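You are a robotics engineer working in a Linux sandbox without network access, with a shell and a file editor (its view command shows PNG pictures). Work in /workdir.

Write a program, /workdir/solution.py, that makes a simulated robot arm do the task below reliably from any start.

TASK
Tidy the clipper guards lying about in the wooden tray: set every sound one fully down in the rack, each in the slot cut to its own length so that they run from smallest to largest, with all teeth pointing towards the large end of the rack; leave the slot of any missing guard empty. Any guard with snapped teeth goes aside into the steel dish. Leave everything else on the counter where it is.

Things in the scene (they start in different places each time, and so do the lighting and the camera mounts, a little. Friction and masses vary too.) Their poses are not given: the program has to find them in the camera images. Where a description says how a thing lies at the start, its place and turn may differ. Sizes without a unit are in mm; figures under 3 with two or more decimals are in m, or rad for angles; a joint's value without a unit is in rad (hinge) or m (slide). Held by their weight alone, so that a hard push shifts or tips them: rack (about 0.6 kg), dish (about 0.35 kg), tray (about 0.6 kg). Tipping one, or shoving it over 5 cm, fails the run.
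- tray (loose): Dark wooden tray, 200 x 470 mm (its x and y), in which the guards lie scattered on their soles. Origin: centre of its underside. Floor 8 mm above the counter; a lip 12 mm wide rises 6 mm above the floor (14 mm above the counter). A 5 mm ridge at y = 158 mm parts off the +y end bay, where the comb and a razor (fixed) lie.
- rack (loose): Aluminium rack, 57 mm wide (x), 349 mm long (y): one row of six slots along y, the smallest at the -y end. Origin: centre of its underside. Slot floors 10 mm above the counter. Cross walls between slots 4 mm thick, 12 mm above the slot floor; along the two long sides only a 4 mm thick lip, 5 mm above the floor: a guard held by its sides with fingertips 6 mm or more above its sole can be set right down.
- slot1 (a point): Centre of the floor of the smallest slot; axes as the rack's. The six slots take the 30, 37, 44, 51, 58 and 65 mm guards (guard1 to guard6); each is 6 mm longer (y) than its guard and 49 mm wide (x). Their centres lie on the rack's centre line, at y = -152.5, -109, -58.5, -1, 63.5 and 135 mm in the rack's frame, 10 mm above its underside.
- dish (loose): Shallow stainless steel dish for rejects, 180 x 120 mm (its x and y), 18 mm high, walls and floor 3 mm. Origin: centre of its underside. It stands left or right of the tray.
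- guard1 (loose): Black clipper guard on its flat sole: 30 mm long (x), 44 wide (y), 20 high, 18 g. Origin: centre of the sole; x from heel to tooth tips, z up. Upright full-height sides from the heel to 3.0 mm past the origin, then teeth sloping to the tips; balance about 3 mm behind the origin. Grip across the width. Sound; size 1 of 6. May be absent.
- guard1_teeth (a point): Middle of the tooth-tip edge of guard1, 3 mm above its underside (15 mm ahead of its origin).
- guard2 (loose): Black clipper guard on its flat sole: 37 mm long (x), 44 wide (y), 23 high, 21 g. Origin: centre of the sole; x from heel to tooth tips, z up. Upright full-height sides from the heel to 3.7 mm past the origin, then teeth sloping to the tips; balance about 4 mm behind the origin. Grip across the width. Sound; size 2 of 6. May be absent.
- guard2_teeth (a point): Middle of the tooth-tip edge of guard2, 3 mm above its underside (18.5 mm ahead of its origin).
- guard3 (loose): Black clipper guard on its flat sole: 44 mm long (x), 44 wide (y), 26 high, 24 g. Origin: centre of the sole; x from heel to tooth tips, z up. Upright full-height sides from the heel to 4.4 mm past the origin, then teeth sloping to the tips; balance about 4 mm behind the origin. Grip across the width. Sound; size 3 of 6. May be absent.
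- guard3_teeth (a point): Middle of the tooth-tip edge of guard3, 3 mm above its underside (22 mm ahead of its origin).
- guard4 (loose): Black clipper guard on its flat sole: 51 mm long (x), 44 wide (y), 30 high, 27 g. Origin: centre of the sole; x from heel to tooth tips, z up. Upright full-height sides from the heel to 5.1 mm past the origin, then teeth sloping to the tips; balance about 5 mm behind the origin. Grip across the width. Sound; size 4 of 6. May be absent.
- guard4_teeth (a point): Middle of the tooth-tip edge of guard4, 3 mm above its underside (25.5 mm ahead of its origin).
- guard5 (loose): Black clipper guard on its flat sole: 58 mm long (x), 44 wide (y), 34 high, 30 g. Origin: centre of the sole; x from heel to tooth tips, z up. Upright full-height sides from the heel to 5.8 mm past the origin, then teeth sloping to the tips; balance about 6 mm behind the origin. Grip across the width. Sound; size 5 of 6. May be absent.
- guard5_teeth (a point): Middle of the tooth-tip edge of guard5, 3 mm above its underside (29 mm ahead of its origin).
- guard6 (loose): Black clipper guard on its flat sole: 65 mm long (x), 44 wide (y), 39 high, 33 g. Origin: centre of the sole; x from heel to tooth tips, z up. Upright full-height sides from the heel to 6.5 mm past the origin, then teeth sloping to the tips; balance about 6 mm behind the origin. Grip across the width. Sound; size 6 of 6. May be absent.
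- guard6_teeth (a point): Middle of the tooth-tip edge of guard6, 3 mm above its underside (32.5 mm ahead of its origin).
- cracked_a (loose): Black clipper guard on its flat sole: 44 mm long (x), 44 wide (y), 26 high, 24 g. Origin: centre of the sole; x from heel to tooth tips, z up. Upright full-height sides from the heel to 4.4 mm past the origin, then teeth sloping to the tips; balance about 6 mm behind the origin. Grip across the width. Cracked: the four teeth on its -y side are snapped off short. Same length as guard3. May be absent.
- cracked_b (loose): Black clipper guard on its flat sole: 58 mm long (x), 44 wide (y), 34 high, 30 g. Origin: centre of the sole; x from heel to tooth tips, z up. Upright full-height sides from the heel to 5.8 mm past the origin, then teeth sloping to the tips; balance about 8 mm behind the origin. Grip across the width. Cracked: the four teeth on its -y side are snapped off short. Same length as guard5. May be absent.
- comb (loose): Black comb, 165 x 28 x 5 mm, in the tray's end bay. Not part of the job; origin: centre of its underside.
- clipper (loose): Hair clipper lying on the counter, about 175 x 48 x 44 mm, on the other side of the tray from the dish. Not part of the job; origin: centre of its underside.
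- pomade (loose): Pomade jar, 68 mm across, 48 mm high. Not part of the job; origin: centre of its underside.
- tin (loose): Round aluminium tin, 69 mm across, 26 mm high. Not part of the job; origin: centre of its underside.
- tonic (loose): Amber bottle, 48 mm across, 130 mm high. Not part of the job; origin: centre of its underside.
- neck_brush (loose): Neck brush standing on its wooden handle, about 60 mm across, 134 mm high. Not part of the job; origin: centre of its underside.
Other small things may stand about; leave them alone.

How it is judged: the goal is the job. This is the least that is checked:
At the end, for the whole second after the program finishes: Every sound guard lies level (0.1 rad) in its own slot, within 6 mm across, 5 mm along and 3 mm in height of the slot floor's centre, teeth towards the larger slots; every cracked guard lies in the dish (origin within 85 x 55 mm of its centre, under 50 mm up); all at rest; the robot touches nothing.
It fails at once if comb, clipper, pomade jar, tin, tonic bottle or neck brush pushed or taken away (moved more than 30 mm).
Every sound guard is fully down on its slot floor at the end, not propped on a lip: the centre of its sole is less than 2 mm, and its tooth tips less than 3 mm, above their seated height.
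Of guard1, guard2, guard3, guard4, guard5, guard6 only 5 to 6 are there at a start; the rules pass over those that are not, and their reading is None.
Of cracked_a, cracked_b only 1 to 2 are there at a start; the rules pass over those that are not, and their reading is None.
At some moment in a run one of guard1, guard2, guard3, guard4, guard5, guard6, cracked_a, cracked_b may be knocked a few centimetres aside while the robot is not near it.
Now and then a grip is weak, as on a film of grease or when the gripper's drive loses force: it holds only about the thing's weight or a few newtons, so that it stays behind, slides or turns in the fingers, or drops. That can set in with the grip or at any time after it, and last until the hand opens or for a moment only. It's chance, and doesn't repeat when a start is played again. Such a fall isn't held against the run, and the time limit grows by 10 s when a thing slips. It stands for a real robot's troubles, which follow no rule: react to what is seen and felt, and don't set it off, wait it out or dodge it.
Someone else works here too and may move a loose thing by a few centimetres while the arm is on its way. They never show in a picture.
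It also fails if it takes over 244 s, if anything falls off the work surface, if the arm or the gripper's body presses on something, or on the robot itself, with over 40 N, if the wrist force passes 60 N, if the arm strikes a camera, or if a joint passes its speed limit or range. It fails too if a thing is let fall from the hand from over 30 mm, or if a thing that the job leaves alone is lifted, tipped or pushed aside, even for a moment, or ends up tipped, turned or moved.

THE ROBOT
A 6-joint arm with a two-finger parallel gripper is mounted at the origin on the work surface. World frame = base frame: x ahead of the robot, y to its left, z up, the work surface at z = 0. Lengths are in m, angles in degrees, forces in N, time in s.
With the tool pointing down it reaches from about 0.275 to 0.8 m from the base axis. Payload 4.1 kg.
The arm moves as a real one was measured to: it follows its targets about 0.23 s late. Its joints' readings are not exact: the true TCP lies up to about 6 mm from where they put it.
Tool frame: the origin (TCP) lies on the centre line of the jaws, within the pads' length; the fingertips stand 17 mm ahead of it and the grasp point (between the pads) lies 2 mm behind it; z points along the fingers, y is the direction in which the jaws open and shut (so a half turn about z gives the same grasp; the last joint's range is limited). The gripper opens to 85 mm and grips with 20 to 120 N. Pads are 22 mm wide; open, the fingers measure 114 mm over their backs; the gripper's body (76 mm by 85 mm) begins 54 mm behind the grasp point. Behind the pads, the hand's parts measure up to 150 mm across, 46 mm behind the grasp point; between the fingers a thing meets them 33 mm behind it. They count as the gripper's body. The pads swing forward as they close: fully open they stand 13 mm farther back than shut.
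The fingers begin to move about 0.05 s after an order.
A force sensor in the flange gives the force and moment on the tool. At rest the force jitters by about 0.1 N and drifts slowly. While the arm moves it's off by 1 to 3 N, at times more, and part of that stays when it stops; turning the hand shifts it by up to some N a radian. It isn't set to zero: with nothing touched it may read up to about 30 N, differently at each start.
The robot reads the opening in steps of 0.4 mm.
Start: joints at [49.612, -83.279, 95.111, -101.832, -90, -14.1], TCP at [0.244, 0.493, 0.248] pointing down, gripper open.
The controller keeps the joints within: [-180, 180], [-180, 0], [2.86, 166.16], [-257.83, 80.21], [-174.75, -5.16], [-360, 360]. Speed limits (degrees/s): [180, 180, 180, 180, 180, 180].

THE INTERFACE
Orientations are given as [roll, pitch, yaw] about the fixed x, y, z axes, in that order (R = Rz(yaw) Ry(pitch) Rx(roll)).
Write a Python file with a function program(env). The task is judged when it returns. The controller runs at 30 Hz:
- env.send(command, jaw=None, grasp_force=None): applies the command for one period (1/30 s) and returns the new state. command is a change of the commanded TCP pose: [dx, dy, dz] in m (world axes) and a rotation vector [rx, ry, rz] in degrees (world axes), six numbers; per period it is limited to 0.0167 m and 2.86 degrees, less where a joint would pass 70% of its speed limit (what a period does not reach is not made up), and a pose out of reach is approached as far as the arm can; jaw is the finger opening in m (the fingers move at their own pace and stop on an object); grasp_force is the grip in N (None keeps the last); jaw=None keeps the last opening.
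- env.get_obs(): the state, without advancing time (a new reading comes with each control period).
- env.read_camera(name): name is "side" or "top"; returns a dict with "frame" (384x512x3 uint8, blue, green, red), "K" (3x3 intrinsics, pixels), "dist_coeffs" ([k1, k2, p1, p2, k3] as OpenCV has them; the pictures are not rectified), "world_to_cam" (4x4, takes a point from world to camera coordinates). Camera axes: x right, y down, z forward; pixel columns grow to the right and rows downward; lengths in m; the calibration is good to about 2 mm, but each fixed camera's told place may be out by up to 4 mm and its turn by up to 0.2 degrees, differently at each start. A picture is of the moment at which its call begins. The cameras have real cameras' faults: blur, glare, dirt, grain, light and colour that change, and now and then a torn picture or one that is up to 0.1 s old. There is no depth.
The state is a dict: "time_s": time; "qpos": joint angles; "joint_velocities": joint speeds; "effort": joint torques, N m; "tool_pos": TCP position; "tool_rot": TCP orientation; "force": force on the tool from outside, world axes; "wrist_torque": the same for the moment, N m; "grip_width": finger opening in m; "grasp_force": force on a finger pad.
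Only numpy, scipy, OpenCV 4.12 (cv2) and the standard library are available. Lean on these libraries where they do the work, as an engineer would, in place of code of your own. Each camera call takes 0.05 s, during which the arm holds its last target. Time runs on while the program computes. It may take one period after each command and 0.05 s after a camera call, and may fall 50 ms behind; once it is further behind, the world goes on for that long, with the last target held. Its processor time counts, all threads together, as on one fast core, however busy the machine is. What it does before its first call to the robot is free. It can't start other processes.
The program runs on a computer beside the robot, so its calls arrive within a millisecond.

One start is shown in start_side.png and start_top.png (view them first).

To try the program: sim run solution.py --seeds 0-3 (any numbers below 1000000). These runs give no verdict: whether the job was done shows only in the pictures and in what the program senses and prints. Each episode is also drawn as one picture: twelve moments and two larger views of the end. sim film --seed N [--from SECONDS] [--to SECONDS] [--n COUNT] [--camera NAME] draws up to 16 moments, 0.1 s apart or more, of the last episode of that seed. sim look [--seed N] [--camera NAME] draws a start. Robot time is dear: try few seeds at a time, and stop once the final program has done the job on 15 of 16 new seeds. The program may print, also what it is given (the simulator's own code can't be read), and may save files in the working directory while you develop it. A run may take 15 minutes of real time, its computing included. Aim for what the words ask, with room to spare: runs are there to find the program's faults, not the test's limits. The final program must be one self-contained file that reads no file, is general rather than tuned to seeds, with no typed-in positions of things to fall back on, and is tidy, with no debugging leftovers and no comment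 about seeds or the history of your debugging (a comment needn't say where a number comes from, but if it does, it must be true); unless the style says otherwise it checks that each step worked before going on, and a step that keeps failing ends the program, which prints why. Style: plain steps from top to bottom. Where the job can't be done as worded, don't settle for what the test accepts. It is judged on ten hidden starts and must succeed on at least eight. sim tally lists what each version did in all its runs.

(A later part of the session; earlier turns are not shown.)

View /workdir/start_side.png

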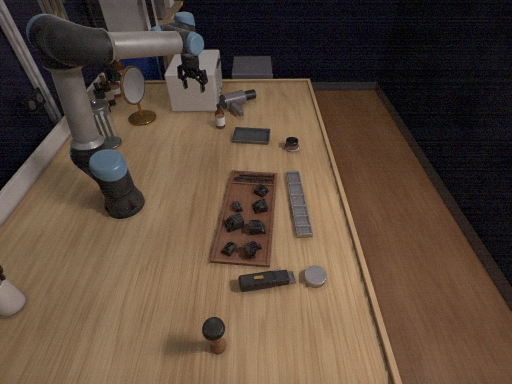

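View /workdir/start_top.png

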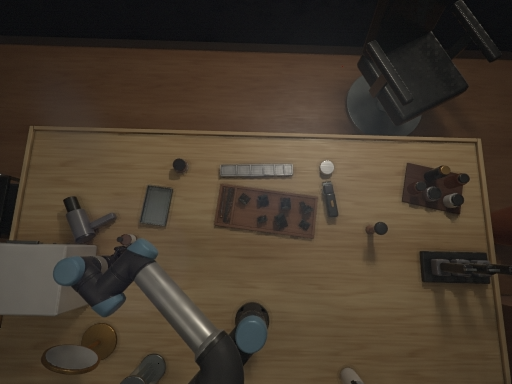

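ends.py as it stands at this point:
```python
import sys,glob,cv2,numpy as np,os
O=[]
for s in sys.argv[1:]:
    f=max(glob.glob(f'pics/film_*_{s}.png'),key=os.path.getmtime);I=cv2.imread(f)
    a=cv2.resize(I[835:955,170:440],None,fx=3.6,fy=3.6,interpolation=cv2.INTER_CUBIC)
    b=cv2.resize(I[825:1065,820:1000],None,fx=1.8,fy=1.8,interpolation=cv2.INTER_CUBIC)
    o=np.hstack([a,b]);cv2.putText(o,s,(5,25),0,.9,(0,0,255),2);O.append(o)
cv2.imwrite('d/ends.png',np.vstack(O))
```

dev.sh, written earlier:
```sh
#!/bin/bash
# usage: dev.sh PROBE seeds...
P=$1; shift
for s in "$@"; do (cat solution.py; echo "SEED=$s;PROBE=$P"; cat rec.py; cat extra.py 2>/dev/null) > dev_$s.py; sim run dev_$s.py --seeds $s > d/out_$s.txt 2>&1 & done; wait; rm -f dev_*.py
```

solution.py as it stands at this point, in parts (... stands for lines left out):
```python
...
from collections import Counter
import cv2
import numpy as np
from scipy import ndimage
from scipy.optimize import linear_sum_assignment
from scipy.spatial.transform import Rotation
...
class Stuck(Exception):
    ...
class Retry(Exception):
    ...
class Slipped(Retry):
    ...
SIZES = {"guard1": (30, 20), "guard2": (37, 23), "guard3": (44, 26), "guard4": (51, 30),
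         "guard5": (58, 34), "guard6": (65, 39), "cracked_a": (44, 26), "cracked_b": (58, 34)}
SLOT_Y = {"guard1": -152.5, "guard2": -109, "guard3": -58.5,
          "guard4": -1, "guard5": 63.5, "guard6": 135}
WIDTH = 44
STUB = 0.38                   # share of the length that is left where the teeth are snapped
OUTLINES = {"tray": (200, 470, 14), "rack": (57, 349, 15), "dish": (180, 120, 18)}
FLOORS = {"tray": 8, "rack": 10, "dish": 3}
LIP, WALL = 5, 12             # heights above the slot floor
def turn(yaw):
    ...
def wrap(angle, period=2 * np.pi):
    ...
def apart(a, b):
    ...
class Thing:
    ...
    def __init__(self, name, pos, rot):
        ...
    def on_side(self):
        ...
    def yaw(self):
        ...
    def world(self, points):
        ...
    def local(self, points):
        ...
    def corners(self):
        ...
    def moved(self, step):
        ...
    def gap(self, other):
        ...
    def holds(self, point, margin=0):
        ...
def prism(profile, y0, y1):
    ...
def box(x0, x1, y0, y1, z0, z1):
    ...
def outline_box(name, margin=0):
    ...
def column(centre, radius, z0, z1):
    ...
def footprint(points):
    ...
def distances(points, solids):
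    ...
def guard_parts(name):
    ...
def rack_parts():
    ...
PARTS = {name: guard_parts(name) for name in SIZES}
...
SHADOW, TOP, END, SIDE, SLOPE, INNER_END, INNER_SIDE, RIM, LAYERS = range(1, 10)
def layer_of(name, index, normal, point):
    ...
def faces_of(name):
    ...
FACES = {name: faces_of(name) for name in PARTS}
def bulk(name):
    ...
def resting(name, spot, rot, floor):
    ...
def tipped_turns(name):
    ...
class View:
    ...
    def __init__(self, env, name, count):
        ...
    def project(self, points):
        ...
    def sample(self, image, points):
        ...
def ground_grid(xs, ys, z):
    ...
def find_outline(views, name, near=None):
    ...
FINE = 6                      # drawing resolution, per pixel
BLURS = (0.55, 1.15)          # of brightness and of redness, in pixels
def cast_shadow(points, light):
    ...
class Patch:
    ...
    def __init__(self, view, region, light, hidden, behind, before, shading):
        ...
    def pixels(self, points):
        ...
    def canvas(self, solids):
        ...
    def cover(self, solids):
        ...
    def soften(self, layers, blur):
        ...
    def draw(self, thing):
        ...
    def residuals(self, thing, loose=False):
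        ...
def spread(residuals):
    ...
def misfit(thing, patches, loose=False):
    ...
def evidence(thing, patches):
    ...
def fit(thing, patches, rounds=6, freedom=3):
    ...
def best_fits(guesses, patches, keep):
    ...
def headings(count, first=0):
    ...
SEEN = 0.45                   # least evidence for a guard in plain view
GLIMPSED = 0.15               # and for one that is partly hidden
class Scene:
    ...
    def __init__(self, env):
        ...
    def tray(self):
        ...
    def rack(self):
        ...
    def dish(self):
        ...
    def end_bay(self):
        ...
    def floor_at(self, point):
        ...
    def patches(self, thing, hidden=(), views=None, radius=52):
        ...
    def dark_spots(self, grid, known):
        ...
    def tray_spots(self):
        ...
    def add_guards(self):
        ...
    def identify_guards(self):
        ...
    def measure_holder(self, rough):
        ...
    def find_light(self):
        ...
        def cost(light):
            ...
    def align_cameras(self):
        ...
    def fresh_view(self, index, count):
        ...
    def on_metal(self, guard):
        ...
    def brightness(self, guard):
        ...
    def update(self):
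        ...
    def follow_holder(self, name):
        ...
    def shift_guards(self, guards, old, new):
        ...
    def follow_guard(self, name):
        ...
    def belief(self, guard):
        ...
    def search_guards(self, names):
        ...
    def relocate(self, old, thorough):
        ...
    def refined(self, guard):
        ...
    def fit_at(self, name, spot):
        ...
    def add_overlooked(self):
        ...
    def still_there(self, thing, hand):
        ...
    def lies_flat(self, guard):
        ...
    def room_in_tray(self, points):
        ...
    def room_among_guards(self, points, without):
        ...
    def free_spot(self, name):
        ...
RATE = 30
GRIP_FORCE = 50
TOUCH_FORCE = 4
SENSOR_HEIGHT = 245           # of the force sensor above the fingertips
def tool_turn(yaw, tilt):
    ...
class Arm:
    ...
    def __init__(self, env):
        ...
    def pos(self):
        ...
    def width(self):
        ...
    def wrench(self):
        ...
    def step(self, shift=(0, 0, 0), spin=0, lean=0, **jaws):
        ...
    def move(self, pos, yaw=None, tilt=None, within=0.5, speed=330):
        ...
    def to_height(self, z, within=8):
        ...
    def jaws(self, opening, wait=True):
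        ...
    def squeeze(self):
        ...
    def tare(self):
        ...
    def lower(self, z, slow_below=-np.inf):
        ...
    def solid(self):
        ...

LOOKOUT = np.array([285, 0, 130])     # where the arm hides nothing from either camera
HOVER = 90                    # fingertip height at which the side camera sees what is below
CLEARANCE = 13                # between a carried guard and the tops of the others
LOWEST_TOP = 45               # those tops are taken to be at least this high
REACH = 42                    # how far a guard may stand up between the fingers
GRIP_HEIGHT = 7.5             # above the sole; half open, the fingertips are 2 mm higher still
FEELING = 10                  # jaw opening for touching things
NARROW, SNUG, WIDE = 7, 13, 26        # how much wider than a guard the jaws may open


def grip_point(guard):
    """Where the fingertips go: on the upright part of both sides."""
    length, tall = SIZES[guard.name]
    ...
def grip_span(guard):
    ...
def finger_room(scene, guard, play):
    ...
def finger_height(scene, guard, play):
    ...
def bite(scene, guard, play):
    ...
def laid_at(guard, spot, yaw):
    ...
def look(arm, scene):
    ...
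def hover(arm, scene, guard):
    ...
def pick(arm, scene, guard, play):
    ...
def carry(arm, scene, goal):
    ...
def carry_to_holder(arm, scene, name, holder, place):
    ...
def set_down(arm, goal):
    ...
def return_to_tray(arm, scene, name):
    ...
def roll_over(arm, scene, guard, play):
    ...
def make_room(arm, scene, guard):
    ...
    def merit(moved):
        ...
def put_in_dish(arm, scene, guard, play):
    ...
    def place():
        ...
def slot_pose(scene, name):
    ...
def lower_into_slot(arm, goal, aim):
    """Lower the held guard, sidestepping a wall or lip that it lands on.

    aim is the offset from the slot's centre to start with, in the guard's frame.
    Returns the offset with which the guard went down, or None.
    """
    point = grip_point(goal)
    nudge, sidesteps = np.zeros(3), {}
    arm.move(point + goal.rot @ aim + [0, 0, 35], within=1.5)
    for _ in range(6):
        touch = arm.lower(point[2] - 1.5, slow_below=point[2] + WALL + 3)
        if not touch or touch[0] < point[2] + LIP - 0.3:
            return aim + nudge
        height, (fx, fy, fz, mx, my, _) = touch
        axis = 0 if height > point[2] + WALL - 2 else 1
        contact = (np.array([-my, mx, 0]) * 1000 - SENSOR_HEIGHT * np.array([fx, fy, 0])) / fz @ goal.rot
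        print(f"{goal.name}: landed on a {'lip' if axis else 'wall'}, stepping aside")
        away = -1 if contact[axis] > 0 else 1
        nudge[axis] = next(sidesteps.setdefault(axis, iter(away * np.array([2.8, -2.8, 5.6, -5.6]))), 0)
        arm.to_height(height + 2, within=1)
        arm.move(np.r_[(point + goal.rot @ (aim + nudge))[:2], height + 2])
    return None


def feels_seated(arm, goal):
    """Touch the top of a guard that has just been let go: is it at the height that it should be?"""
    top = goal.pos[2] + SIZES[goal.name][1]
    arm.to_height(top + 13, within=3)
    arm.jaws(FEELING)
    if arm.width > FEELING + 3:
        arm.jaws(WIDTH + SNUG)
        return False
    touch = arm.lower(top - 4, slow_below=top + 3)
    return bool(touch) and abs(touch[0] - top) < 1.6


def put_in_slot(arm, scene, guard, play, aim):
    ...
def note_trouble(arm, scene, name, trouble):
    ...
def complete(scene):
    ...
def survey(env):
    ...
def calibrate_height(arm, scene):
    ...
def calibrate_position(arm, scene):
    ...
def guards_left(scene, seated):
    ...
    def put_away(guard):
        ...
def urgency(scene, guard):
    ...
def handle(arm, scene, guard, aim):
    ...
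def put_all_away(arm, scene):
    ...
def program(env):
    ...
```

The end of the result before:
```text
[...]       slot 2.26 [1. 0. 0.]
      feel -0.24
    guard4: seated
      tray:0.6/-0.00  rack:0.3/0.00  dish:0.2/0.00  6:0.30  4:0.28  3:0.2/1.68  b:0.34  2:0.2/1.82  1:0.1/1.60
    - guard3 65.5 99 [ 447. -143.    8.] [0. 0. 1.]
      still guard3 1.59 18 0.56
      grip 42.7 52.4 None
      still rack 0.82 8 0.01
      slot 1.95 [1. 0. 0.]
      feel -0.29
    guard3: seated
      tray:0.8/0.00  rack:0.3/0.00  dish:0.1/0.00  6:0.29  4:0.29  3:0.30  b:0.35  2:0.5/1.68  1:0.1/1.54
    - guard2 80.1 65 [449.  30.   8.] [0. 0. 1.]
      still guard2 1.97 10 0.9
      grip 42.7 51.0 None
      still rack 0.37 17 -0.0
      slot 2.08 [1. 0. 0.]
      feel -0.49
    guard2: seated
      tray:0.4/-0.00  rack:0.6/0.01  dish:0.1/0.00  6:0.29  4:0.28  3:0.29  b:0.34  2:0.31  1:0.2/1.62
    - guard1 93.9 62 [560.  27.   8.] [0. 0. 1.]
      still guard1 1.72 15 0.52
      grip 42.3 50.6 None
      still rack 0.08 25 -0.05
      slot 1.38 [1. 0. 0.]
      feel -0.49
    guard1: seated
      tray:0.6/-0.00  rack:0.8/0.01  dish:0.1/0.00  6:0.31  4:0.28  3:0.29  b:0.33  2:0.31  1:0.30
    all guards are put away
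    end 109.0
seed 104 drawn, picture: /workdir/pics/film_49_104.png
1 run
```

```bash
cd /workdir && python3 - <<'E'
import cv2,numpy as np
O=[]
for f in ('pics/film_48_104.png','pics/film_49_104.png'):
    I=cv2.imread(f)
    a=cv2.resize(I[855:895,245:315],None,fx=12,fy=12,interpolation=cv2.INTER_CUBIC)
    b=cv2.resize(I[876:916,905:950],None,fx=12,fy=12,interpolation=cv2.INTER_CUBIC)
    O.append((255*(np.hstack([a,b])/255)**.6).astype(np.uint8))
cv2.imwrite('d/o.png',np.vstack(O))
E
```

View /workdir/d/o.png

View /workdir/pics/film_48_104.png

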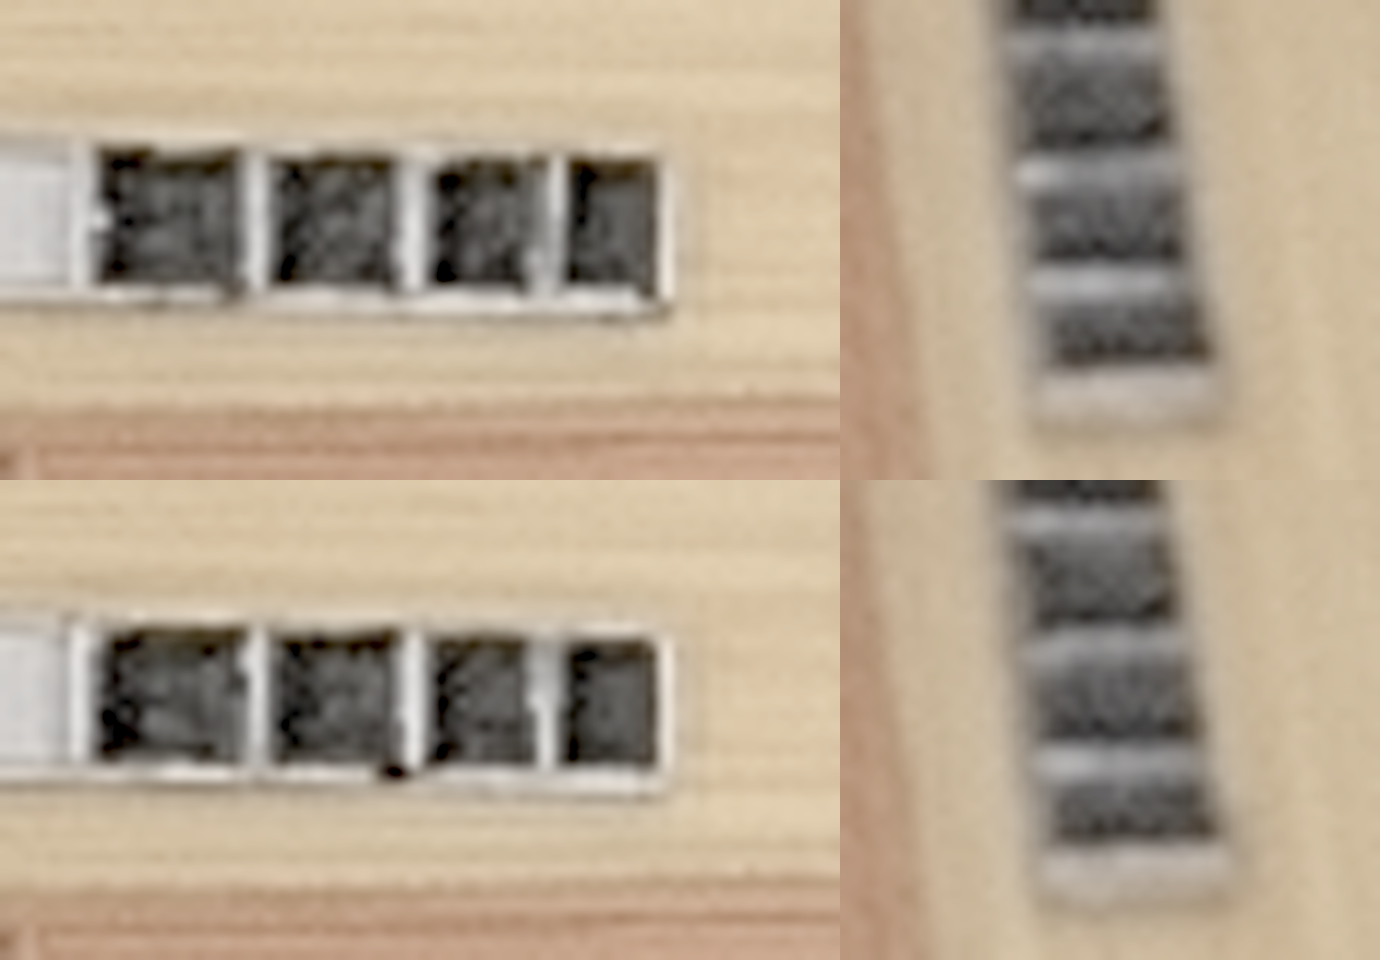

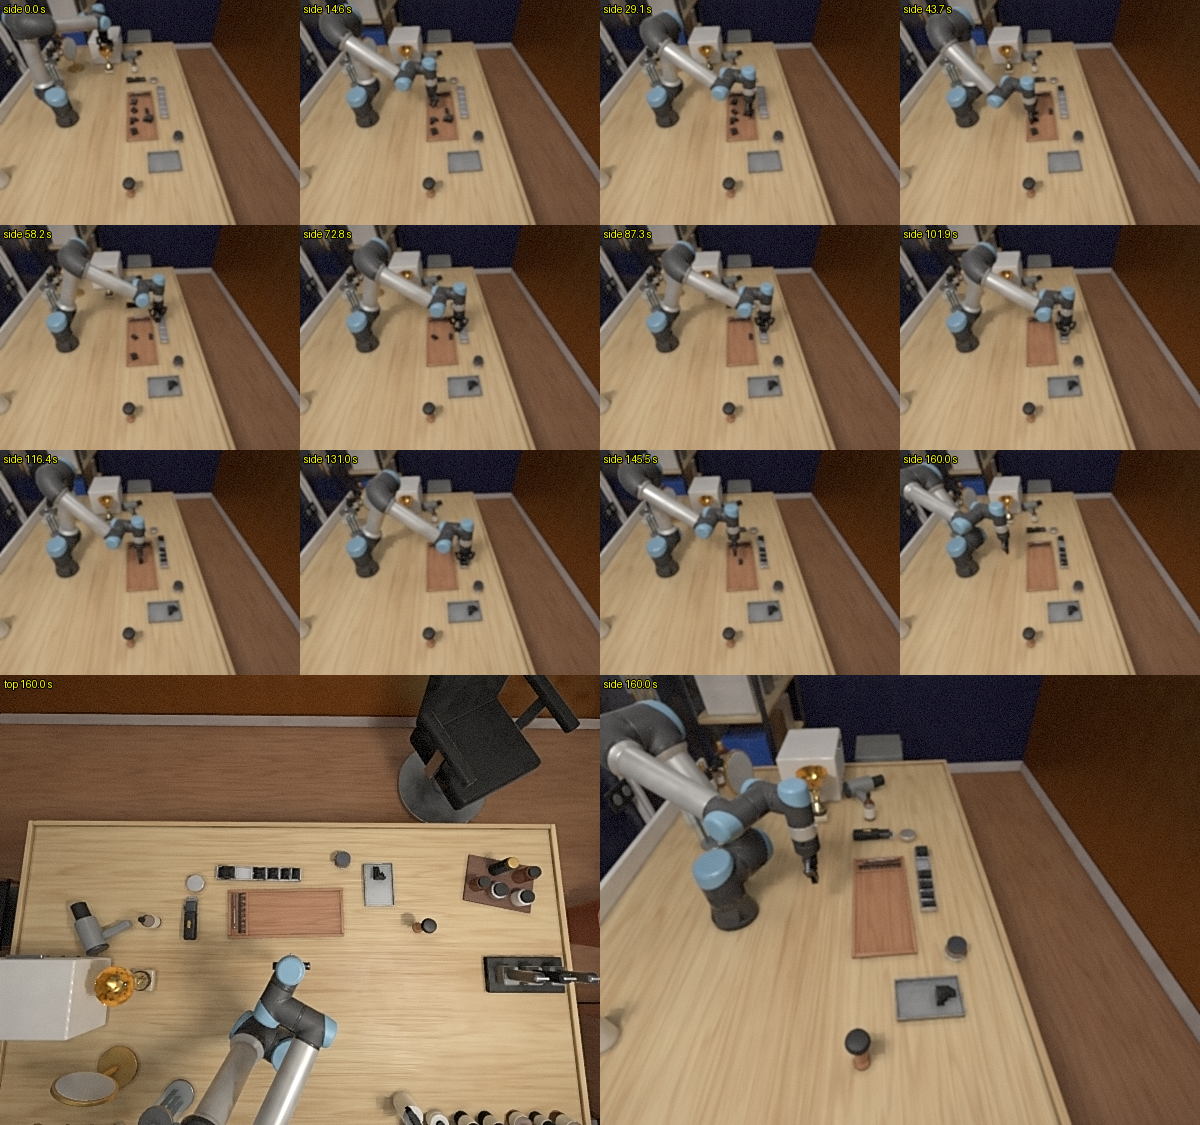

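```bash
cd /workdir && grep -h -B3 -A3 "contact" d/out_*.txt | cut -c1-150 | head -120; grep -h "^ *slot" d/out_*.txt | awk '{print $2}' | sort -n | tr '\n' ' '
```

```text
      grip 43.1 53.4
      still rack 0.6 0.88 8 0.12
      slot (13.46, [-2.63, 1.24, 10.02, -0.03, 0.55, -0.03])
      contact [-29.   1.   0.] 0
      slot (1.88, [-2.33, -0.15, 11.11, 0.13, 0.42, 0.02])
      PROBE along err -1.3 (play 5.5) across err 0.7 (play 3.9)
      feel (0.05, [-2.92, -0.09, 10.1, -0.06, 0.64, 0.01])
--
      grip 42.3 50.4 None
      still rack 0.2 26 -0.05
      slot 13.91 [ 2.2 -0.6  0. ]
      contact [16.  0.  0.] 0
      slot 2.76 [-0.6 -0.6  0. ]
      PROBE along err 0.8 (play 5.7) across err -1.5 (play 4.6)
      feel 0.07
--
      grip 43.5 51.1 None
      still rack 0.98 3 -0.03
      slot 13.46 [1. 0. 0.]
      contact [-12.   3.   0.] 0
      slot 1.73 [3.8 0.  0. ]
    stopped: the arm does not get to [667. 115.  46.]
    end 141.6
--
      grip 43.5 52.8
      still rack 2.9 0.74
      slot (13.53, [-2.44, 0.79, 10.65, -0.02, 0.62, -0.06])
      contact [-18.  10.   0.] 0
      slot (1.91, [-2.48, -0.09, 11.42, 0.11, 0.49, 0.01])
      PROBE along err -1.9 (play 5.8) across err 0.4 (play 4.5)
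      feel (0.07, [-2.25, -0.01, 10.7, -0.05, 0.68, 0.0])
--
      grip 43.5 48.7
      still rack 3.0 0.63
      slot (5.54, [-3.17, -1.27, 10.22, -0.05, 0.65, 0.04])
      contact [21.  0.  0.] 1
      slot (6.02, [-2.32, 0.82, 11.04, 0.18, 0.53, 0.04])
      contact [1. 4. 0.] 1
      slot (6.21, [-1.23, 1.64, 11.08, 0.35, 0.31, 0.03])
      contact [1. 5. 0.] 1
      slot (6.26, [-1.2, 1.04, 9.67, 0.22, 0.29, 0.02])
      contact [0. 4. 0.] 1
      slot (6.09, [-2.23, 0.63, 12.51, 0.06, 0.48, 0.02])
      contact [-5.  1.  0.] 1
      down (-0.33, [-1.83, 2.23, 14.65, 0.2, 0.58, 0.0])
      tray:1/2.8  rack:4/1.9  dish:3/0.1  6:6.5/0.41  4:1.0/0.84  3:0.8/0.96  b:0.4/0.91  2:0.7/1.17  a:0.2/0.99  1:1.1/0.80  5:5.7/0.73
      search guard6 [(0.39, array([682., 121.,  10.]), 92)]
(1.24, (1.57, (1.88, (1.89, (1.91, (1.93, (13.46, (13.53, (2.05, (2.37, (2.39, (2.58, (5.54, (6.02, (6.09, (6.21, (6.26, (np.float64(1.57), (np.float64(1.82), None 0.98 1.27 1.36 1.36 1.38 1.49 1.53 1.55 1.57 1.58 1.64 1.7 1.7 1.73 1.74 1.76 1.81 1.84 1.84 1.86 1.92 1.94 1.95 1.95 1.95 1.95 1.96 1.97 1.97 1.98 1.98 1.98 1.98 1.99 1.99 2.01 2.02 2.02 2.03 2.08 2.12 2.17 2.18 2.18 2.19 2.26 2.26 2.28 2.36 2.36 2.38 2.42 2.46 2.47 2.49 2.53 2.58 2.59 2.65 2.66 2.66 2.7 2.7 2.71 2.73 2.76 2.76 2.77 2.77 2.77 2.85 2.97 3.18 13.46 13.91
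```

```bash
cd /workdir && python3 - <<'E'
s=open('solution_dev.py').read()
a=s.index("    nudge, sidesteps = np.zeros(3), {}\n"); b=s.index("def feels_seated")
s=s[:a]+'''    offset, nudges, sidesteps = aim.copy(), {}, {}
    arm.move(point + goal.rot @ offset + [0, 0, 35], within=1.5)
    while True:
        touch = arm.lower(point[2] - 1.5, slow_below=point[2] + WALL + 3)
        print("  slot", touch and round(touch[0] - point[2], 2), offset.round(1)) #DEV
        if not touch or touch[0] < point[2] + LIP - 0.3:
            return offset
        height, (fx, fy, fz, mx, my, _) = touch
        contact = (np.array([-my, mx, 0]) * 1000 - SENSOR_HEIGHT * np.array([fx, fy, 0])) / fz @ goal.rot
        print("  contact", contact.round()) #DEV
        along, across, _ = np.diag(np.where(contact > 0, -SIDESTEP, SIDESTEP))
        if height > point[2] + WALL - 2:
            snag, steps, lift = "landed on a wall", [along, -along, 2 * along, -2 * along], 2
        else:
            # On a lip if the contact is at one side; otherwise more likely caught against a wall.
            first, second = (across, along) if abs(contact[1]) > WIDTH / 4 else (along, across)
            snag, steps, lift = "stopped short of the floor", [first, -first, second, -second], WALL
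        nudges[snag] = next(sidesteps.setdefault(snag, iter(steps)), None)
        if nudges[snag] is None:
            return None
        print(f"{goal.name}: {snag}, stepping aside")
        offset = aim + sum(nudges.values())
        arm.to_height(height + lift, within=1)
        arm.move(np.r_[(point + goal.rot @ offset)[:2], height + lift])


'''+s[b:]
s=s.replace('''FEELING = 10  ''','''SIDESTEP = 2.8                # about half the play of a guard in its slot
FEELING = 10  ''')
open('solution_dev.py','w').write(s)
import re; s=''.join(l for l in open('/workdir/solution_dev.py') if '#DEV' not in l); s=re.sub(r'\n{4,}','\n\n\n',s); open('/workdir/solution.py','w').write(s)
E
cat > extra.py <<'E'
_lis=lower_into_slot
_errs=iter([(0,4),(4,-3.5),(-3.5,0),(0,-3.8),(2.6,0),(-2.8,0)] if SEED==104 else [(-3.2,0),(0,3.5),(3,0),(-2.6,0),(-3,0),(3.0,0)])
def lower_into_slot(arm,goal,aim):
    e=np.r_[next(_errs,(0,0)),0.]
    o=_lis(arm,goal,np.array([1.,0,0])+e)
    return None if o is None else aim.copy()
E
./dev.sh 0 104 105; rm extra.py; grep -v "still\|tray:\|grip\|search" d/out_104.txt d/out_105.txt -h; grep -ho "rack:[0-9.]*" d/out_104.txt d/out_105.txt | tr '\n' ' '
```

```text
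seed 104: ran (203.62 s, 9.25 s of it while the program computed)
  peaks (forces smoothed over 0.04 s; joint_speed as a share of its limit): {'wrist_N': 25.14, 'joint_speed': 0.5}; upsets: ['guard1 knocked at 29.8 s']
  printed:
    found cracked_b, guard1, guard2, guard3, guard4, guard6
      floor 1.75
      down 0.74
      calib guard2 True [-6.5  2.7  0. ] 1.7
    - guard6 22.7 19 [534. -45.   8.] [0. 0. 1.]
      slot 6.6 [1. 4. 0.]
      contact [20. 28.  0.]
    guard6: stopped short of the floor, stepping aside
      slot 6.29 [1.  1.2 0. ]
      contact [16. 30.  0.]
    guard6: stopped short of the floor, stepping aside
      slot 6.46 [1.  6.8 0. ]
      contact [38. 19.  0.]
    guard6: stopped short of the floor, stepping aside
      slot 13.15 [-1.8  4.   0. ]
      contact [-6. 14.  0.]
    guard6: landed on a wall, stepping aside
      slot 6.44 [1. 4. 0.]
      contact [28. 27.  0.]
    guard6: stopped short of the floor, stepping aside
      slot 13.98 [6.6 4.  0. ]
      contact [ 25. -18.   0.]
    guard6: landed on a wall, stepping aside
      slot 6.43 [1. 4. 0.]
      contact [35. 19.  0.]
    guard6: does not go into its slot as held, so it goes back to the tray
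      down 0.79
    - guard6 55.0 33 [528. -94.   8.] [0. 0. 1.]
      slot 13.11 [ 5.  -3.5  0. ]
      contact [40.  6.  0.]
    guard6: landed on a wall, stepping aside
      slot 1.98 [ 2.2 -3.5  0. ]
      feel 0.16
    guard6: seated
    - cracked_b 72.7 20 [446. -58.   8.] [0. 0. 1.]
      down 2.81
    cracked_b: set down in the dish
    - guard4 85.4 29 [440. 131.   8.] [0. 0. 1.]
      slot 9.07 [-2.5  0.   0. ]
      contact [-7. 15.  0.]
    guard4: stopped short of the floor, stepping aside
      slot 9.27 [-2.5 -2.8  0. ]
      contact [-32.  -5.   0.]
    guard4: stopped short of the floor, stepping aside
      slot 10.04 [-2.5  2.8  0. ]
      contact [21. 31.  0.]
    guard4: landed on a wall, stepping aside
      slot 9.77 [-5.3  2.8  0. ]
      contact [-11.  -7.   0.]
    guard4: stopped short of the floor, stepping aside
      slot 9.17 [-2.5  0.   0. ]
      contact [-13.   3.   0.]
    guard4: stopped short of the floor, stepping aside
      slot 10.29 [-8.1  0.   0. ]
      contact [ 2. -9.  0.]
    guard4: landed on a wall, stepping aside
      slot 9.21 [-2.5  0.   0. ]
      contact [-29. -16.   0.]
    guard4: does not go into its slot as held, so it goes back to the tray
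      down 4.72
    - guard4 115.5 32 [503. 105.   8.] [0. 0. 1.]
      slot None [ 1.  -3.8  0. ]
      feel 3.49
    guard4: not right down in its slot
    - guard4 131.1 83 [651. 141.  10.] [0. 0. 1.]
      down -0.99
    - guard4 143.1 34 [507. 103.   8.] [0. 0. 1.]
      slot 1.84 [3.6 0.  0. ]
      feel -0.26
    guard4: seated
    - guard3 158.1 99 [ 447. -143.    8.] [0. 0. 1.]
      slot 1.94 [-1.8  0.   0. ]
      feel -0.28
    guard3: seated
    - guard2 172.8 65 [449.  30.   8.] [0. 0. 1.]
      slot 2.06 [1. 0. 0.]
      feel -0.47
    guard2: seated
    - guard1 186.9 62 [560.  27.   8.] [0. 0. 1.]
      slot 1.39 [1. 0. 0.]
      feel -0.5
    guard1: seated
    all guards are put away
    end 202.2
seed 104 drawn, picture: /workdir/pics/film_51_104.png
1 run
seed 105: ran (186.06 s, 8.74 s of it while the program computed)
  peaks (forces smoothed over 0.04 s; joint_speed as a share of its limit): {'wrist_N': 25.96, 'joint_speed': 0.58}; upsets: ['rack was moved 29 mm at 5.5 s', 'guard4 knocked at 28.4 s']
  printed:
    found cracked_a, guard1, guard2, guard3, guard4, guard5, guard6
      dish:0.4/0.00  6:0.1/1.10  4:0.3/1.35  5:0.2/0.96  a:0.1/1.41  2:0.4/1.37  3:0.2/0.98  1:0.1/1.41
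      floor 2.11
      down 0.67
      calib guard2 True [3.2 9.1 0. ] -0.6
    - guard6 28.9 21 [542. -76.   8.] [0. 0. 1.]
      slot 13.84 [-2.2  0.   0. ]
      contact [-25. -18.   0.]
    guard6: landed on a wall, stepping aside
      slot 13.55 [0.6 0.  0. ]
      contact [-20.  -2.   0.]
    guard6: landed on a wall, stepping aside
      slot 13.88 [-5.  0.  0.]
      contact [-22.  -6.   0.]
    guard6: landed on a wall, stepping aside
      slot 2.29 [3.4 0.  0. ]
      feel -0.05
    guard6: seated
    - guard5 48.3 48 [559.  15.   8.] [0. 0. 1.]
    guard5: slipped out of the fingers
    - guard5 54.9 49 [559.  14.   8.] [0. 0. 1.]
      slot 6.6 [1.  3.5 0. ]
      contact [-30.  41.   0.]
    guard5: stopped short of the floor, stepping aside
      slot 2.15 [1.  0.7 0. ]
      feel -0.2
    guard5: seated
    - guard4 73.3 27 [443. -49.   8.] [0. 0. 1.]
      slot 7.9 [4. 0. 0.]
      contact [ 28. -10.   0.]
    guard4: stopped short of the floor, stepping aside
      slot 7.83 [1.2 0.  0. ]
      contact [29. -6.  0.]
    guard4: stopped short of the floor, stepping aside
      slot 8.07 [6.8 0.  0. ]
      contact [-3. -4.  0.]
    guard4: stopped short of the floor, stepping aside
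      slot 12.34 [4.  2.8 0. ]
      contact [19. 41.  0.]
    guard4: landed on a wall, stepping aside
      slot 12.13 [1.2 2.8 0. ]
      contact [38. 23.  0.]
    guard4: landed on a wall, stepping aside
      slot 12.22 [6.8 2.8 0. ]
      contact [28. 23.  0.]
    guard4: landed on a wall, stepping aside
      slot 12.05 [-1.6  2.8  0. ]
      contact [33. 36.  0.]
    guard4: landed on a wall, stepping aside
      slot 12.27 [9.6 2.8 0. ]
      contact [11. 46.  0.]
    guard4: does not go into its slot as held, so it goes back to the tray
      down 5.44
    - guard4 101.7 25 [495. -78.   8.] [0. 0. 1.]
      slot 14.03 [-1.6  0.   0. ]
      contact [-8. -6.  0.]
    guard4: landed on a wall, stepping aside
      slot 14.06 [1.2 0.  0. ]
      contact [-21.  -4.   0.]
    guard4: landed on a wall, stepping aside
      slot 14.16 [-4.4  0.   0. ]
      contact [ 3. 12.  0.]
    guard4: landed on a wall, stepping aside
      slot 2.48 [4. 0. 0.]
      feel -0.25
    guard4: seated
    - cracked_a 120.8 15 [ 508. -252.    8.] [0. 0. 1.]
      down 0.22
    cracked_a: set down in the dish
    - guard3 135.6 99 [473.  40.   8.] [0. 0. 1.]
      slot 14.58 [-2.  0.  0.]
      contact [-12.  -7.   0.]
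    guard3: landed on a wall, stepping aside
      slot 14.62 [0.8 0.  0. ]
      contact [-13.   2.   0.]
    guard3: landed on a wall, stepping aside
      slot 14.64 [-4.8  0.   0. ]
      contact [ 3. -5.  0.]
    guard3: landed on a wall, stepping aside
      slot 2.66 [3.6 0.  0. ]
      feel -0.27
    guard3: seated
    - guard2 154.7 34 [ 451. -184.    8.] [0. 0. 1.]
      slot 2.45 [4. 0. 0.]
      feel -0.22
    guard2: seated
    - guard1 169.4 99 [ 525. -166.    8.] [0. 0. 1.]
      slot 1.94 [1. 0. 0.]
      feel -0.2
    guard1: seated
    all guards are put away
    end 184.6
seed 105 drawn, picture: /workdir/pics/film_50_105.png
1 run
rack:0.8 rack:0.1 rack:0.3 rack:0.3 rack:0.4 rack:0.6 rack:0.5 rack:0.6 rack:0.7 rack:0.6 rack:0.6 rack:29.9 rack:0.5 rack:0.9 rack:0.9 rack:1.6 rack:3.8 rack:4.3 rack:4.1 rack:4.0 rack:3.4 rack:3.5
```

```bash
cd /workdir && python3 - <<'E'
s=open('solution_dev.py').read()
a=s.index("    offset, nudges, sidesteps = aim.copy(), {}, {}\n"); b=s.index("def feels_seated")
s=s[:a]+'''    offset = aim.copy()
    arm.move(point + goal.rot @ offset + [0, 0, 35], within=1.5)
    for sidesteps_left in (3, 2, 1, 0):
        touch = arm.lower(point[2] - 1.5, slow_below=point[2] + WALL + 3)
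        print("  slot", touch and round(touch[0] - point[2], 2), offset.round(1)) #DEV
        if not touch or touch[0] < point[2] + LIP - 0.3:
            return offset
        if sidesteps_left:
            # The wrist's moment tells where the guard was touched; it steps away from there.
            height, (fx, fy, fz, mx, my, _) = touch
            contact = goal.local(point + (np.array([-my, mx, 0]) * 1000 - SENSOR_HEIGHT * np.array([fx, fy, 0])) / fz)
            print("  contact", contact.round()) #DEV
            on_lip = height < point[2] + WALL - 2 and abs(contact[1]) > WIDTH / 4
            axis = 1 if on_lip else 0
            print(f"{goal.name}: stopped above the floor, stepping {'across' if on_lip else 'along'} the slot")
            offset[axis] -= np.copysign(SIDESTEP, contact[axis])
            arm.to_height(height + WALL, within=2)
            arm.move(np.r_[(point + goal.rot @ offset)[:2], height + WALL])
    return None


'''+s[b:]
open('solution_dev.py','w').write(s)
import re; s=''.join(l for l in open('/workdir/solution_dev.py') if '#DEV' not in l); s=re.sub(r'\n{4,}','\n\n\n',s); open('/workdir/solution.py','w').write(s)
E
cat > extra.py <<'E'
_lis=lower_into_slot
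_errs=iter([(0,-5),(4,4),(-4,0),(0,-4.5),(-4,0),(4.5,0),(-4,0)] if SEED==104 else [(0,-4.5),(-4,-4),(5.5,0),(0,4.5),(-3,0),(-3.0,0),(6,0)])
def lower_into_slot(arm,goal,aim):
    e=np.r_[next(_errs,(0,0)),0.]
    o=_lis(arm,goal,np.array([1.,0,0])+e)
    return None if o is None else aim.copy()
E
./dev.sh 0 104 105; rm extra.py; grep -v "still\|tray:\|grip\|search" d/out_104.txt d/out_105.txt -h; grep -ho "rack:[0-9.]*" d/out_104.txt d/out_105.txt | tr '\n' ' '
```

```text
seed 104: ran (125.79 s, 6.34 s of it while the program computed)
  peaks (forces smoothed over 0.04 s; joint_speed as a share of its limit): {'wrist_N': 20.59, 'joint_speed': 0.6}; upsets: ['guard1 knocked at 30.1 s']
  printed:
    found cracked_b, guard1, guard2, guard3, guard4, guard6
      floor 1.75
      down 0.74
      calib guard2 True [-6.5  2.6  0. ] 0.8
    - guard6 23.0 19 [534. -45.   8.] [0. 0. 1.]
      slot 7.07 [ 1. -5.  0.]
      contact [15. -6.  8.]
    guard6: stopped above the floor, stepping along the slot
      slot 13.27 [-1.8 -5.   0. ]
      contact [-27.   8.   8.]
    guard6: stopped above the floor, stepping along the slot
      slot 7.12 [ 1. -5.  0.]
      contact [ 19. -12.   8.]
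    guard6: stopped above the floor, stepping across the slot
      slot 2.21 [ 1.  -2.2  0. ]
      feel 0.19
    guard6: seated
    - cracked_b 44.5 19 [446. -58.   8.] [0. 0. 1.]
      down 2.82
    cracked_b: set down in the dish
    - guard4 57.7 29 [440. 131.   8.] [0. 0. 1.]
      slot 14.0 [5. 4. 0.]
      contact [6. 8. 8.]
    guard4: stopped above the floor, stepping along the slot
      slot 6.63 [2.2 4.  0. ]
      contact [15. 18.  8.]
    guard4: stopped above the floor, stepping across the slot
      slot 2.29 [2.2 1.2 0. ]
      feel -0.27
    guard4: seated
    - guard3 76.4 99 [ 447. -143.    8.] [0. 0. 1.]
      slot 13.94 [-3.  0.  0.]
      contact [-17.  13.   8.]
    guard3: stopped above the floor, stepping along the slot
      slot 2.08 [-0.2  0.   0. ]
      feel -0.27
    guard3: seated
    - guard2 93.1 65 [449.  30.   8.] [0. 0. 1.]
      slot 7.08 [ 1.  -4.5  0. ]
      contact [ -2. -15.   8.]
    guard2: stopped above the floor, stepping across the slot
      slot 2.17 [ 1.  -1.7  0. ]
      feel -0.47
    guard2: seated
    - guard1 109.3 62 [560.  27.   8.] [0. 0. 1.]
      slot 1.38 [-3.  0.  0.]
      feel -0.48
    guard1: seated
    all guards are put away
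    end 124.4
seed 104 drawn, picture: /workdir/pics/film_53_104.png
1 run
seed 105: ran (151.8 s, 9.4 s of it while the program computed)
  peaks (forces smoothed over 0.04 s; joint_speed as a share of its limit): {'wrist_N': 16.32, 'joint_speed': 0.57}; upsets: ['rack was moved 29 mm at 7.3 s', 'guard4 knocked at 30.5 s']
  printed:
    found cracked_a, guard1, guard2, guard3, guard4, guard5, guard6
      dish:0.5/0.00  6:0.2/1.09  4:0.1/1.35  5:0.4/0.96  a:0.2/1.42  2:0.3/1.37  3:0.3/0.99  1:0.2/1.42
      floor 2.11
      down 0.67
      calib guard2 True [3.2 9.2 0. ] -0.3
    - guard6 31.1 21 [542. -76.   8.] [0. 0. 1.]
      slot 7.21 [ 1.  -4.5  0. ]
      contact [ 19. -26.   8.]
    guard6: stopped above the floor, stepping across the slot
      slot 2.3 [ 1.  -1.7  0. ]
      feel -0.06
    guard6: seated
    - guard5 48.6 49 [559.  15.   8.] [0. 0. 1.]
      slot 14.05 [-3. -4.  0.]
      contact [-24.   7.   8.]
    guard5: stopped above the floor, stepping along the slot
      slot 13.89 [-0.2 -4.   0. ]
      contact [-27.   3.   8.]
    guard5: stopped above the floor, stepping along the slot
      slot 6.88 [ 2.6 -4.   0. ]
      contact [-18. -23.   8.]
    guard5: stopped above the floor, stepping across the slot
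      slot 2.08 [ 2.6 -1.2  0. ]
      feel -0.17
    guard5: seated
    - guard4 70.0 27 [443. -49.   8.] [0. 0. 1.]
      slot 2.8 [6.5 0.  0. ]
      feel -0.24
    guard4: seated
    - cracked_a 84.6 15 [ 508. -252.    8.] [0. 0. 1.]
      down 0.22
    cracked_a: set down in the dish
    - guard3 99.4 99 [473.  40.   8.] [0. 0. 1.]
      slot 7.19 [1.  4.5 0. ]
      contact [-14.  41.   8.]
    guard3: stopped above the floor, stepping across the slot
      slot 2.6 [1.  1.7 0. ]
      feel -0.28
    guard3: seated
    - guard2 116.5 34 [ 451. -184.    8.] [0. 0. 1.]
      slot 14.44 [-2.  0.  0.]
      contact [-14.   0.   8.]
    guard2: stopped above the floor, stepping along the slot
      slot 2.51 [0.8 0.  0. ]
      feel -0.22
    guard2: seated
    - guard1 133.3 99 [ 525. -167.    8.] [0. 0. 1.]
      slot 13.89 [-2.  0.  0.]
      contact [-6.  2.  8.]
    guard1: stopped above the floor, stepping along the slot
      slot 1.98 [0.8 0.  0. ]
      feel -0.2
    guard1: seated
    all guards are put away
    end 150.4
seed 105 drawn, picture: /workdir/pics/film_52_105.png
1 run
rack:0.8 rack:0.1 rack:0.2 rack:0.2 rack:0.5 rack:0.6 rack:0.3 rack:29.9 rack:0.6 rack:1.1 rack:1.3 rack:1.8 rack:1.3 rack:0.5 rack:0.6 rack:1.1
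```

```bash
cd /workdir && python3 - <<'E'
s=open('solution_dev.py').read()
a='''            on_lip = height < point[2] + WALL - 2 and abs(contact[1]) > WIDTH / 4
            axis = 1 if on_lip else 0
            print(f"{goal.name}: stopped above the floor, stepping {'across' if on_lip else 'along'} the slot")
'''
assert a in s
s=s.replace(a,'''            axis = 0 if height > point[2] + WALL - 2 else 1
            print(f"{goal.name}: stopped at the height of a {'lip' if axis else 'wall'}, stepping aside")
''')
open('solution_dev.py','w').write(s)
import re; s=''.join(l for l in open('/workdir/solution_dev.py') if '#DEV' not in l); s=re.sub(r'\n{4,}','\n\n\n',s); open('/workdir/solution.py','w').write(s)
E
awk 'length>120{print FILENAME":"FNR": "length}' solution.py; sed -n '/^def lower_into_slot/,/^def feels/p' solution.py; md5sum solution.py
for s in 108 109 110 111; do sim run solution.py --seeds $s > d/fin_$s.txt 2>&1 & done; wait; cat d/fin_{108,109,110,111}.txt; python3 ends.py 108 109 110 111
```

View /workdir/d/ends.png

```text
def lower_into_slot(arm, goal, aim):
    """Lower the held guard, sidestepping a wall or lip that it lands on.

    aim is the offset from the slot's centre to start with, in the guard's frame.
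    Returns the offset with which the guard went down, or None.
    """
    point = grip_point(goal)
    offset = aim.copy()
    arm.move(point + goal.rot @ offset + [0, 0, 35], within=1.5)
    for sidesteps_left in (3, 2, 1, 0):
        touch = arm.lower(point[2] - 1.5, slow_below=point[2] + WALL + 3)
        if not touch or touch[0] < point[2] + LIP - 0.3:
            return offset
        if sidesteps_left:
            # The wrist's moment tells where the guard was touched; it steps away from there.
            height, (fx, fy, fz, mx, my, _) = touch
            contact = goal.local(point + (np.array([-my, mx, 0]) * 1000 - SENSOR_HEIGHT * np.array([fx, fy, 0])) / fz)
            axis = 0 if height > point[2] + WALL - 2 else 1
            print(f"{goal.name}: stopped at the height of a {'lip' if axis else 'wall'}, stepping aside")
            offset[axis] -= np.copysign(SIDESTEP, contact[axis])
            arm.to_height(height + WALL, within=2)
            arm.move(np.r_[(point + goal.rot @ offset)[:2], height + WALL])
    return None


def feels_seated(arm, goal):
fa3249669eb48cade7a0ed162400ffb4  solution.py
seed 108: ran (143.83 s, 11.85 s of it while the program computed)
  peaks (forces smoothed over 0.04 s; joint_speed as a share of its limit): {'wrist_N': 13.77, 'joint_speed': 0.51}; upsets: ['rack was moved 27 mm at 7.7 s', 'guard4 knocked at 46.8 s']
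  printed:
    found cracked_a, guard1, guard2, guard3, guard4, guard5, guard6
    the rack has moved
    guard6: seated
    guard5: slipped out of the fingers
    guard5: seated
    guard3: seated
    cracked_a: set down in the dish
    guard2: seated
    guard1: seated
    guard4: seated
    all guards are put away
seed 108 drawn, picture: /workdir/pics/film_55_108.png
1 run
seed 109: ran (155.47 s, 10.49 s of it while the program computed)
  peaks (forces smoothed over 0.04 s; joint_speed as a share of its limit): {'wrist_N': 17.72, 'joint_speed': 0.54}
  printed:
    found cracked_a, cracked_b, guard1, guard2, guard4, guard5, guard6
    guard6: seated
    guard5: seated
    cracked_b: set down in the dish
    guard4: seated
    cracked_a: set down in the dish
    guard2: seated
    guard1: stopped at the height of a lip, stepping aside
    guard1: stopped at the height of a lip, stepping aside
    guard1: stopped at the height of a wall, stepping aside
    guard1: does not go into its slot as held, so it goes back to the tray
    guard1: seated
    all guards are put away
seed 109 drawn, picture: /workdir/pics/film_57_109.png
1 run
seed 110: ran (126.04 s, 9.06 s of it while the program computed)
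  peaks (forces smoothed over 0.04 s; joint_speed as a share of its limit): {'wrist_N': 19.97, 'joint_speed': 0.59}; upsets: ['guard6 knocked at 42.4 s']
  printed:
    found cracked_a, cracked_b, guard1, guard2, guard3, guard4, guard6
    guard6: seated
    cracked_b: set down in the dish
    guard4: seated
    guard3: seated
    cracked_a: set down in the dish
    guard2: seated
    guard1: seated
    all guards are put away
seed 110 drawn, picture: /workdir/pics/film_56_110.png
1 run
seed 111: ran (128.44 s, 9.59 s of it while the program computed)
  peaks (forces smoothed over 0.04 s; joint_speed as a share of its limit): {'wrist_N': 19.22, 'joint_speed': 0.54}; upsets: ['guard1 knocked at 11.2 s']
  printed:
    found cracked_a, cracked_b, guard1, guard3, guard4, guard5, guard6
    guard6: seated
    cracked_b: set down in the dish
    guard5: seated
    guard4: seated
    cracked_a: set down in the dish
    guard3: seated
    guard1: seated
    all guards are put away
seed 111 drawn, picture: /workdir/pics/film_54_111.png
1 run
```

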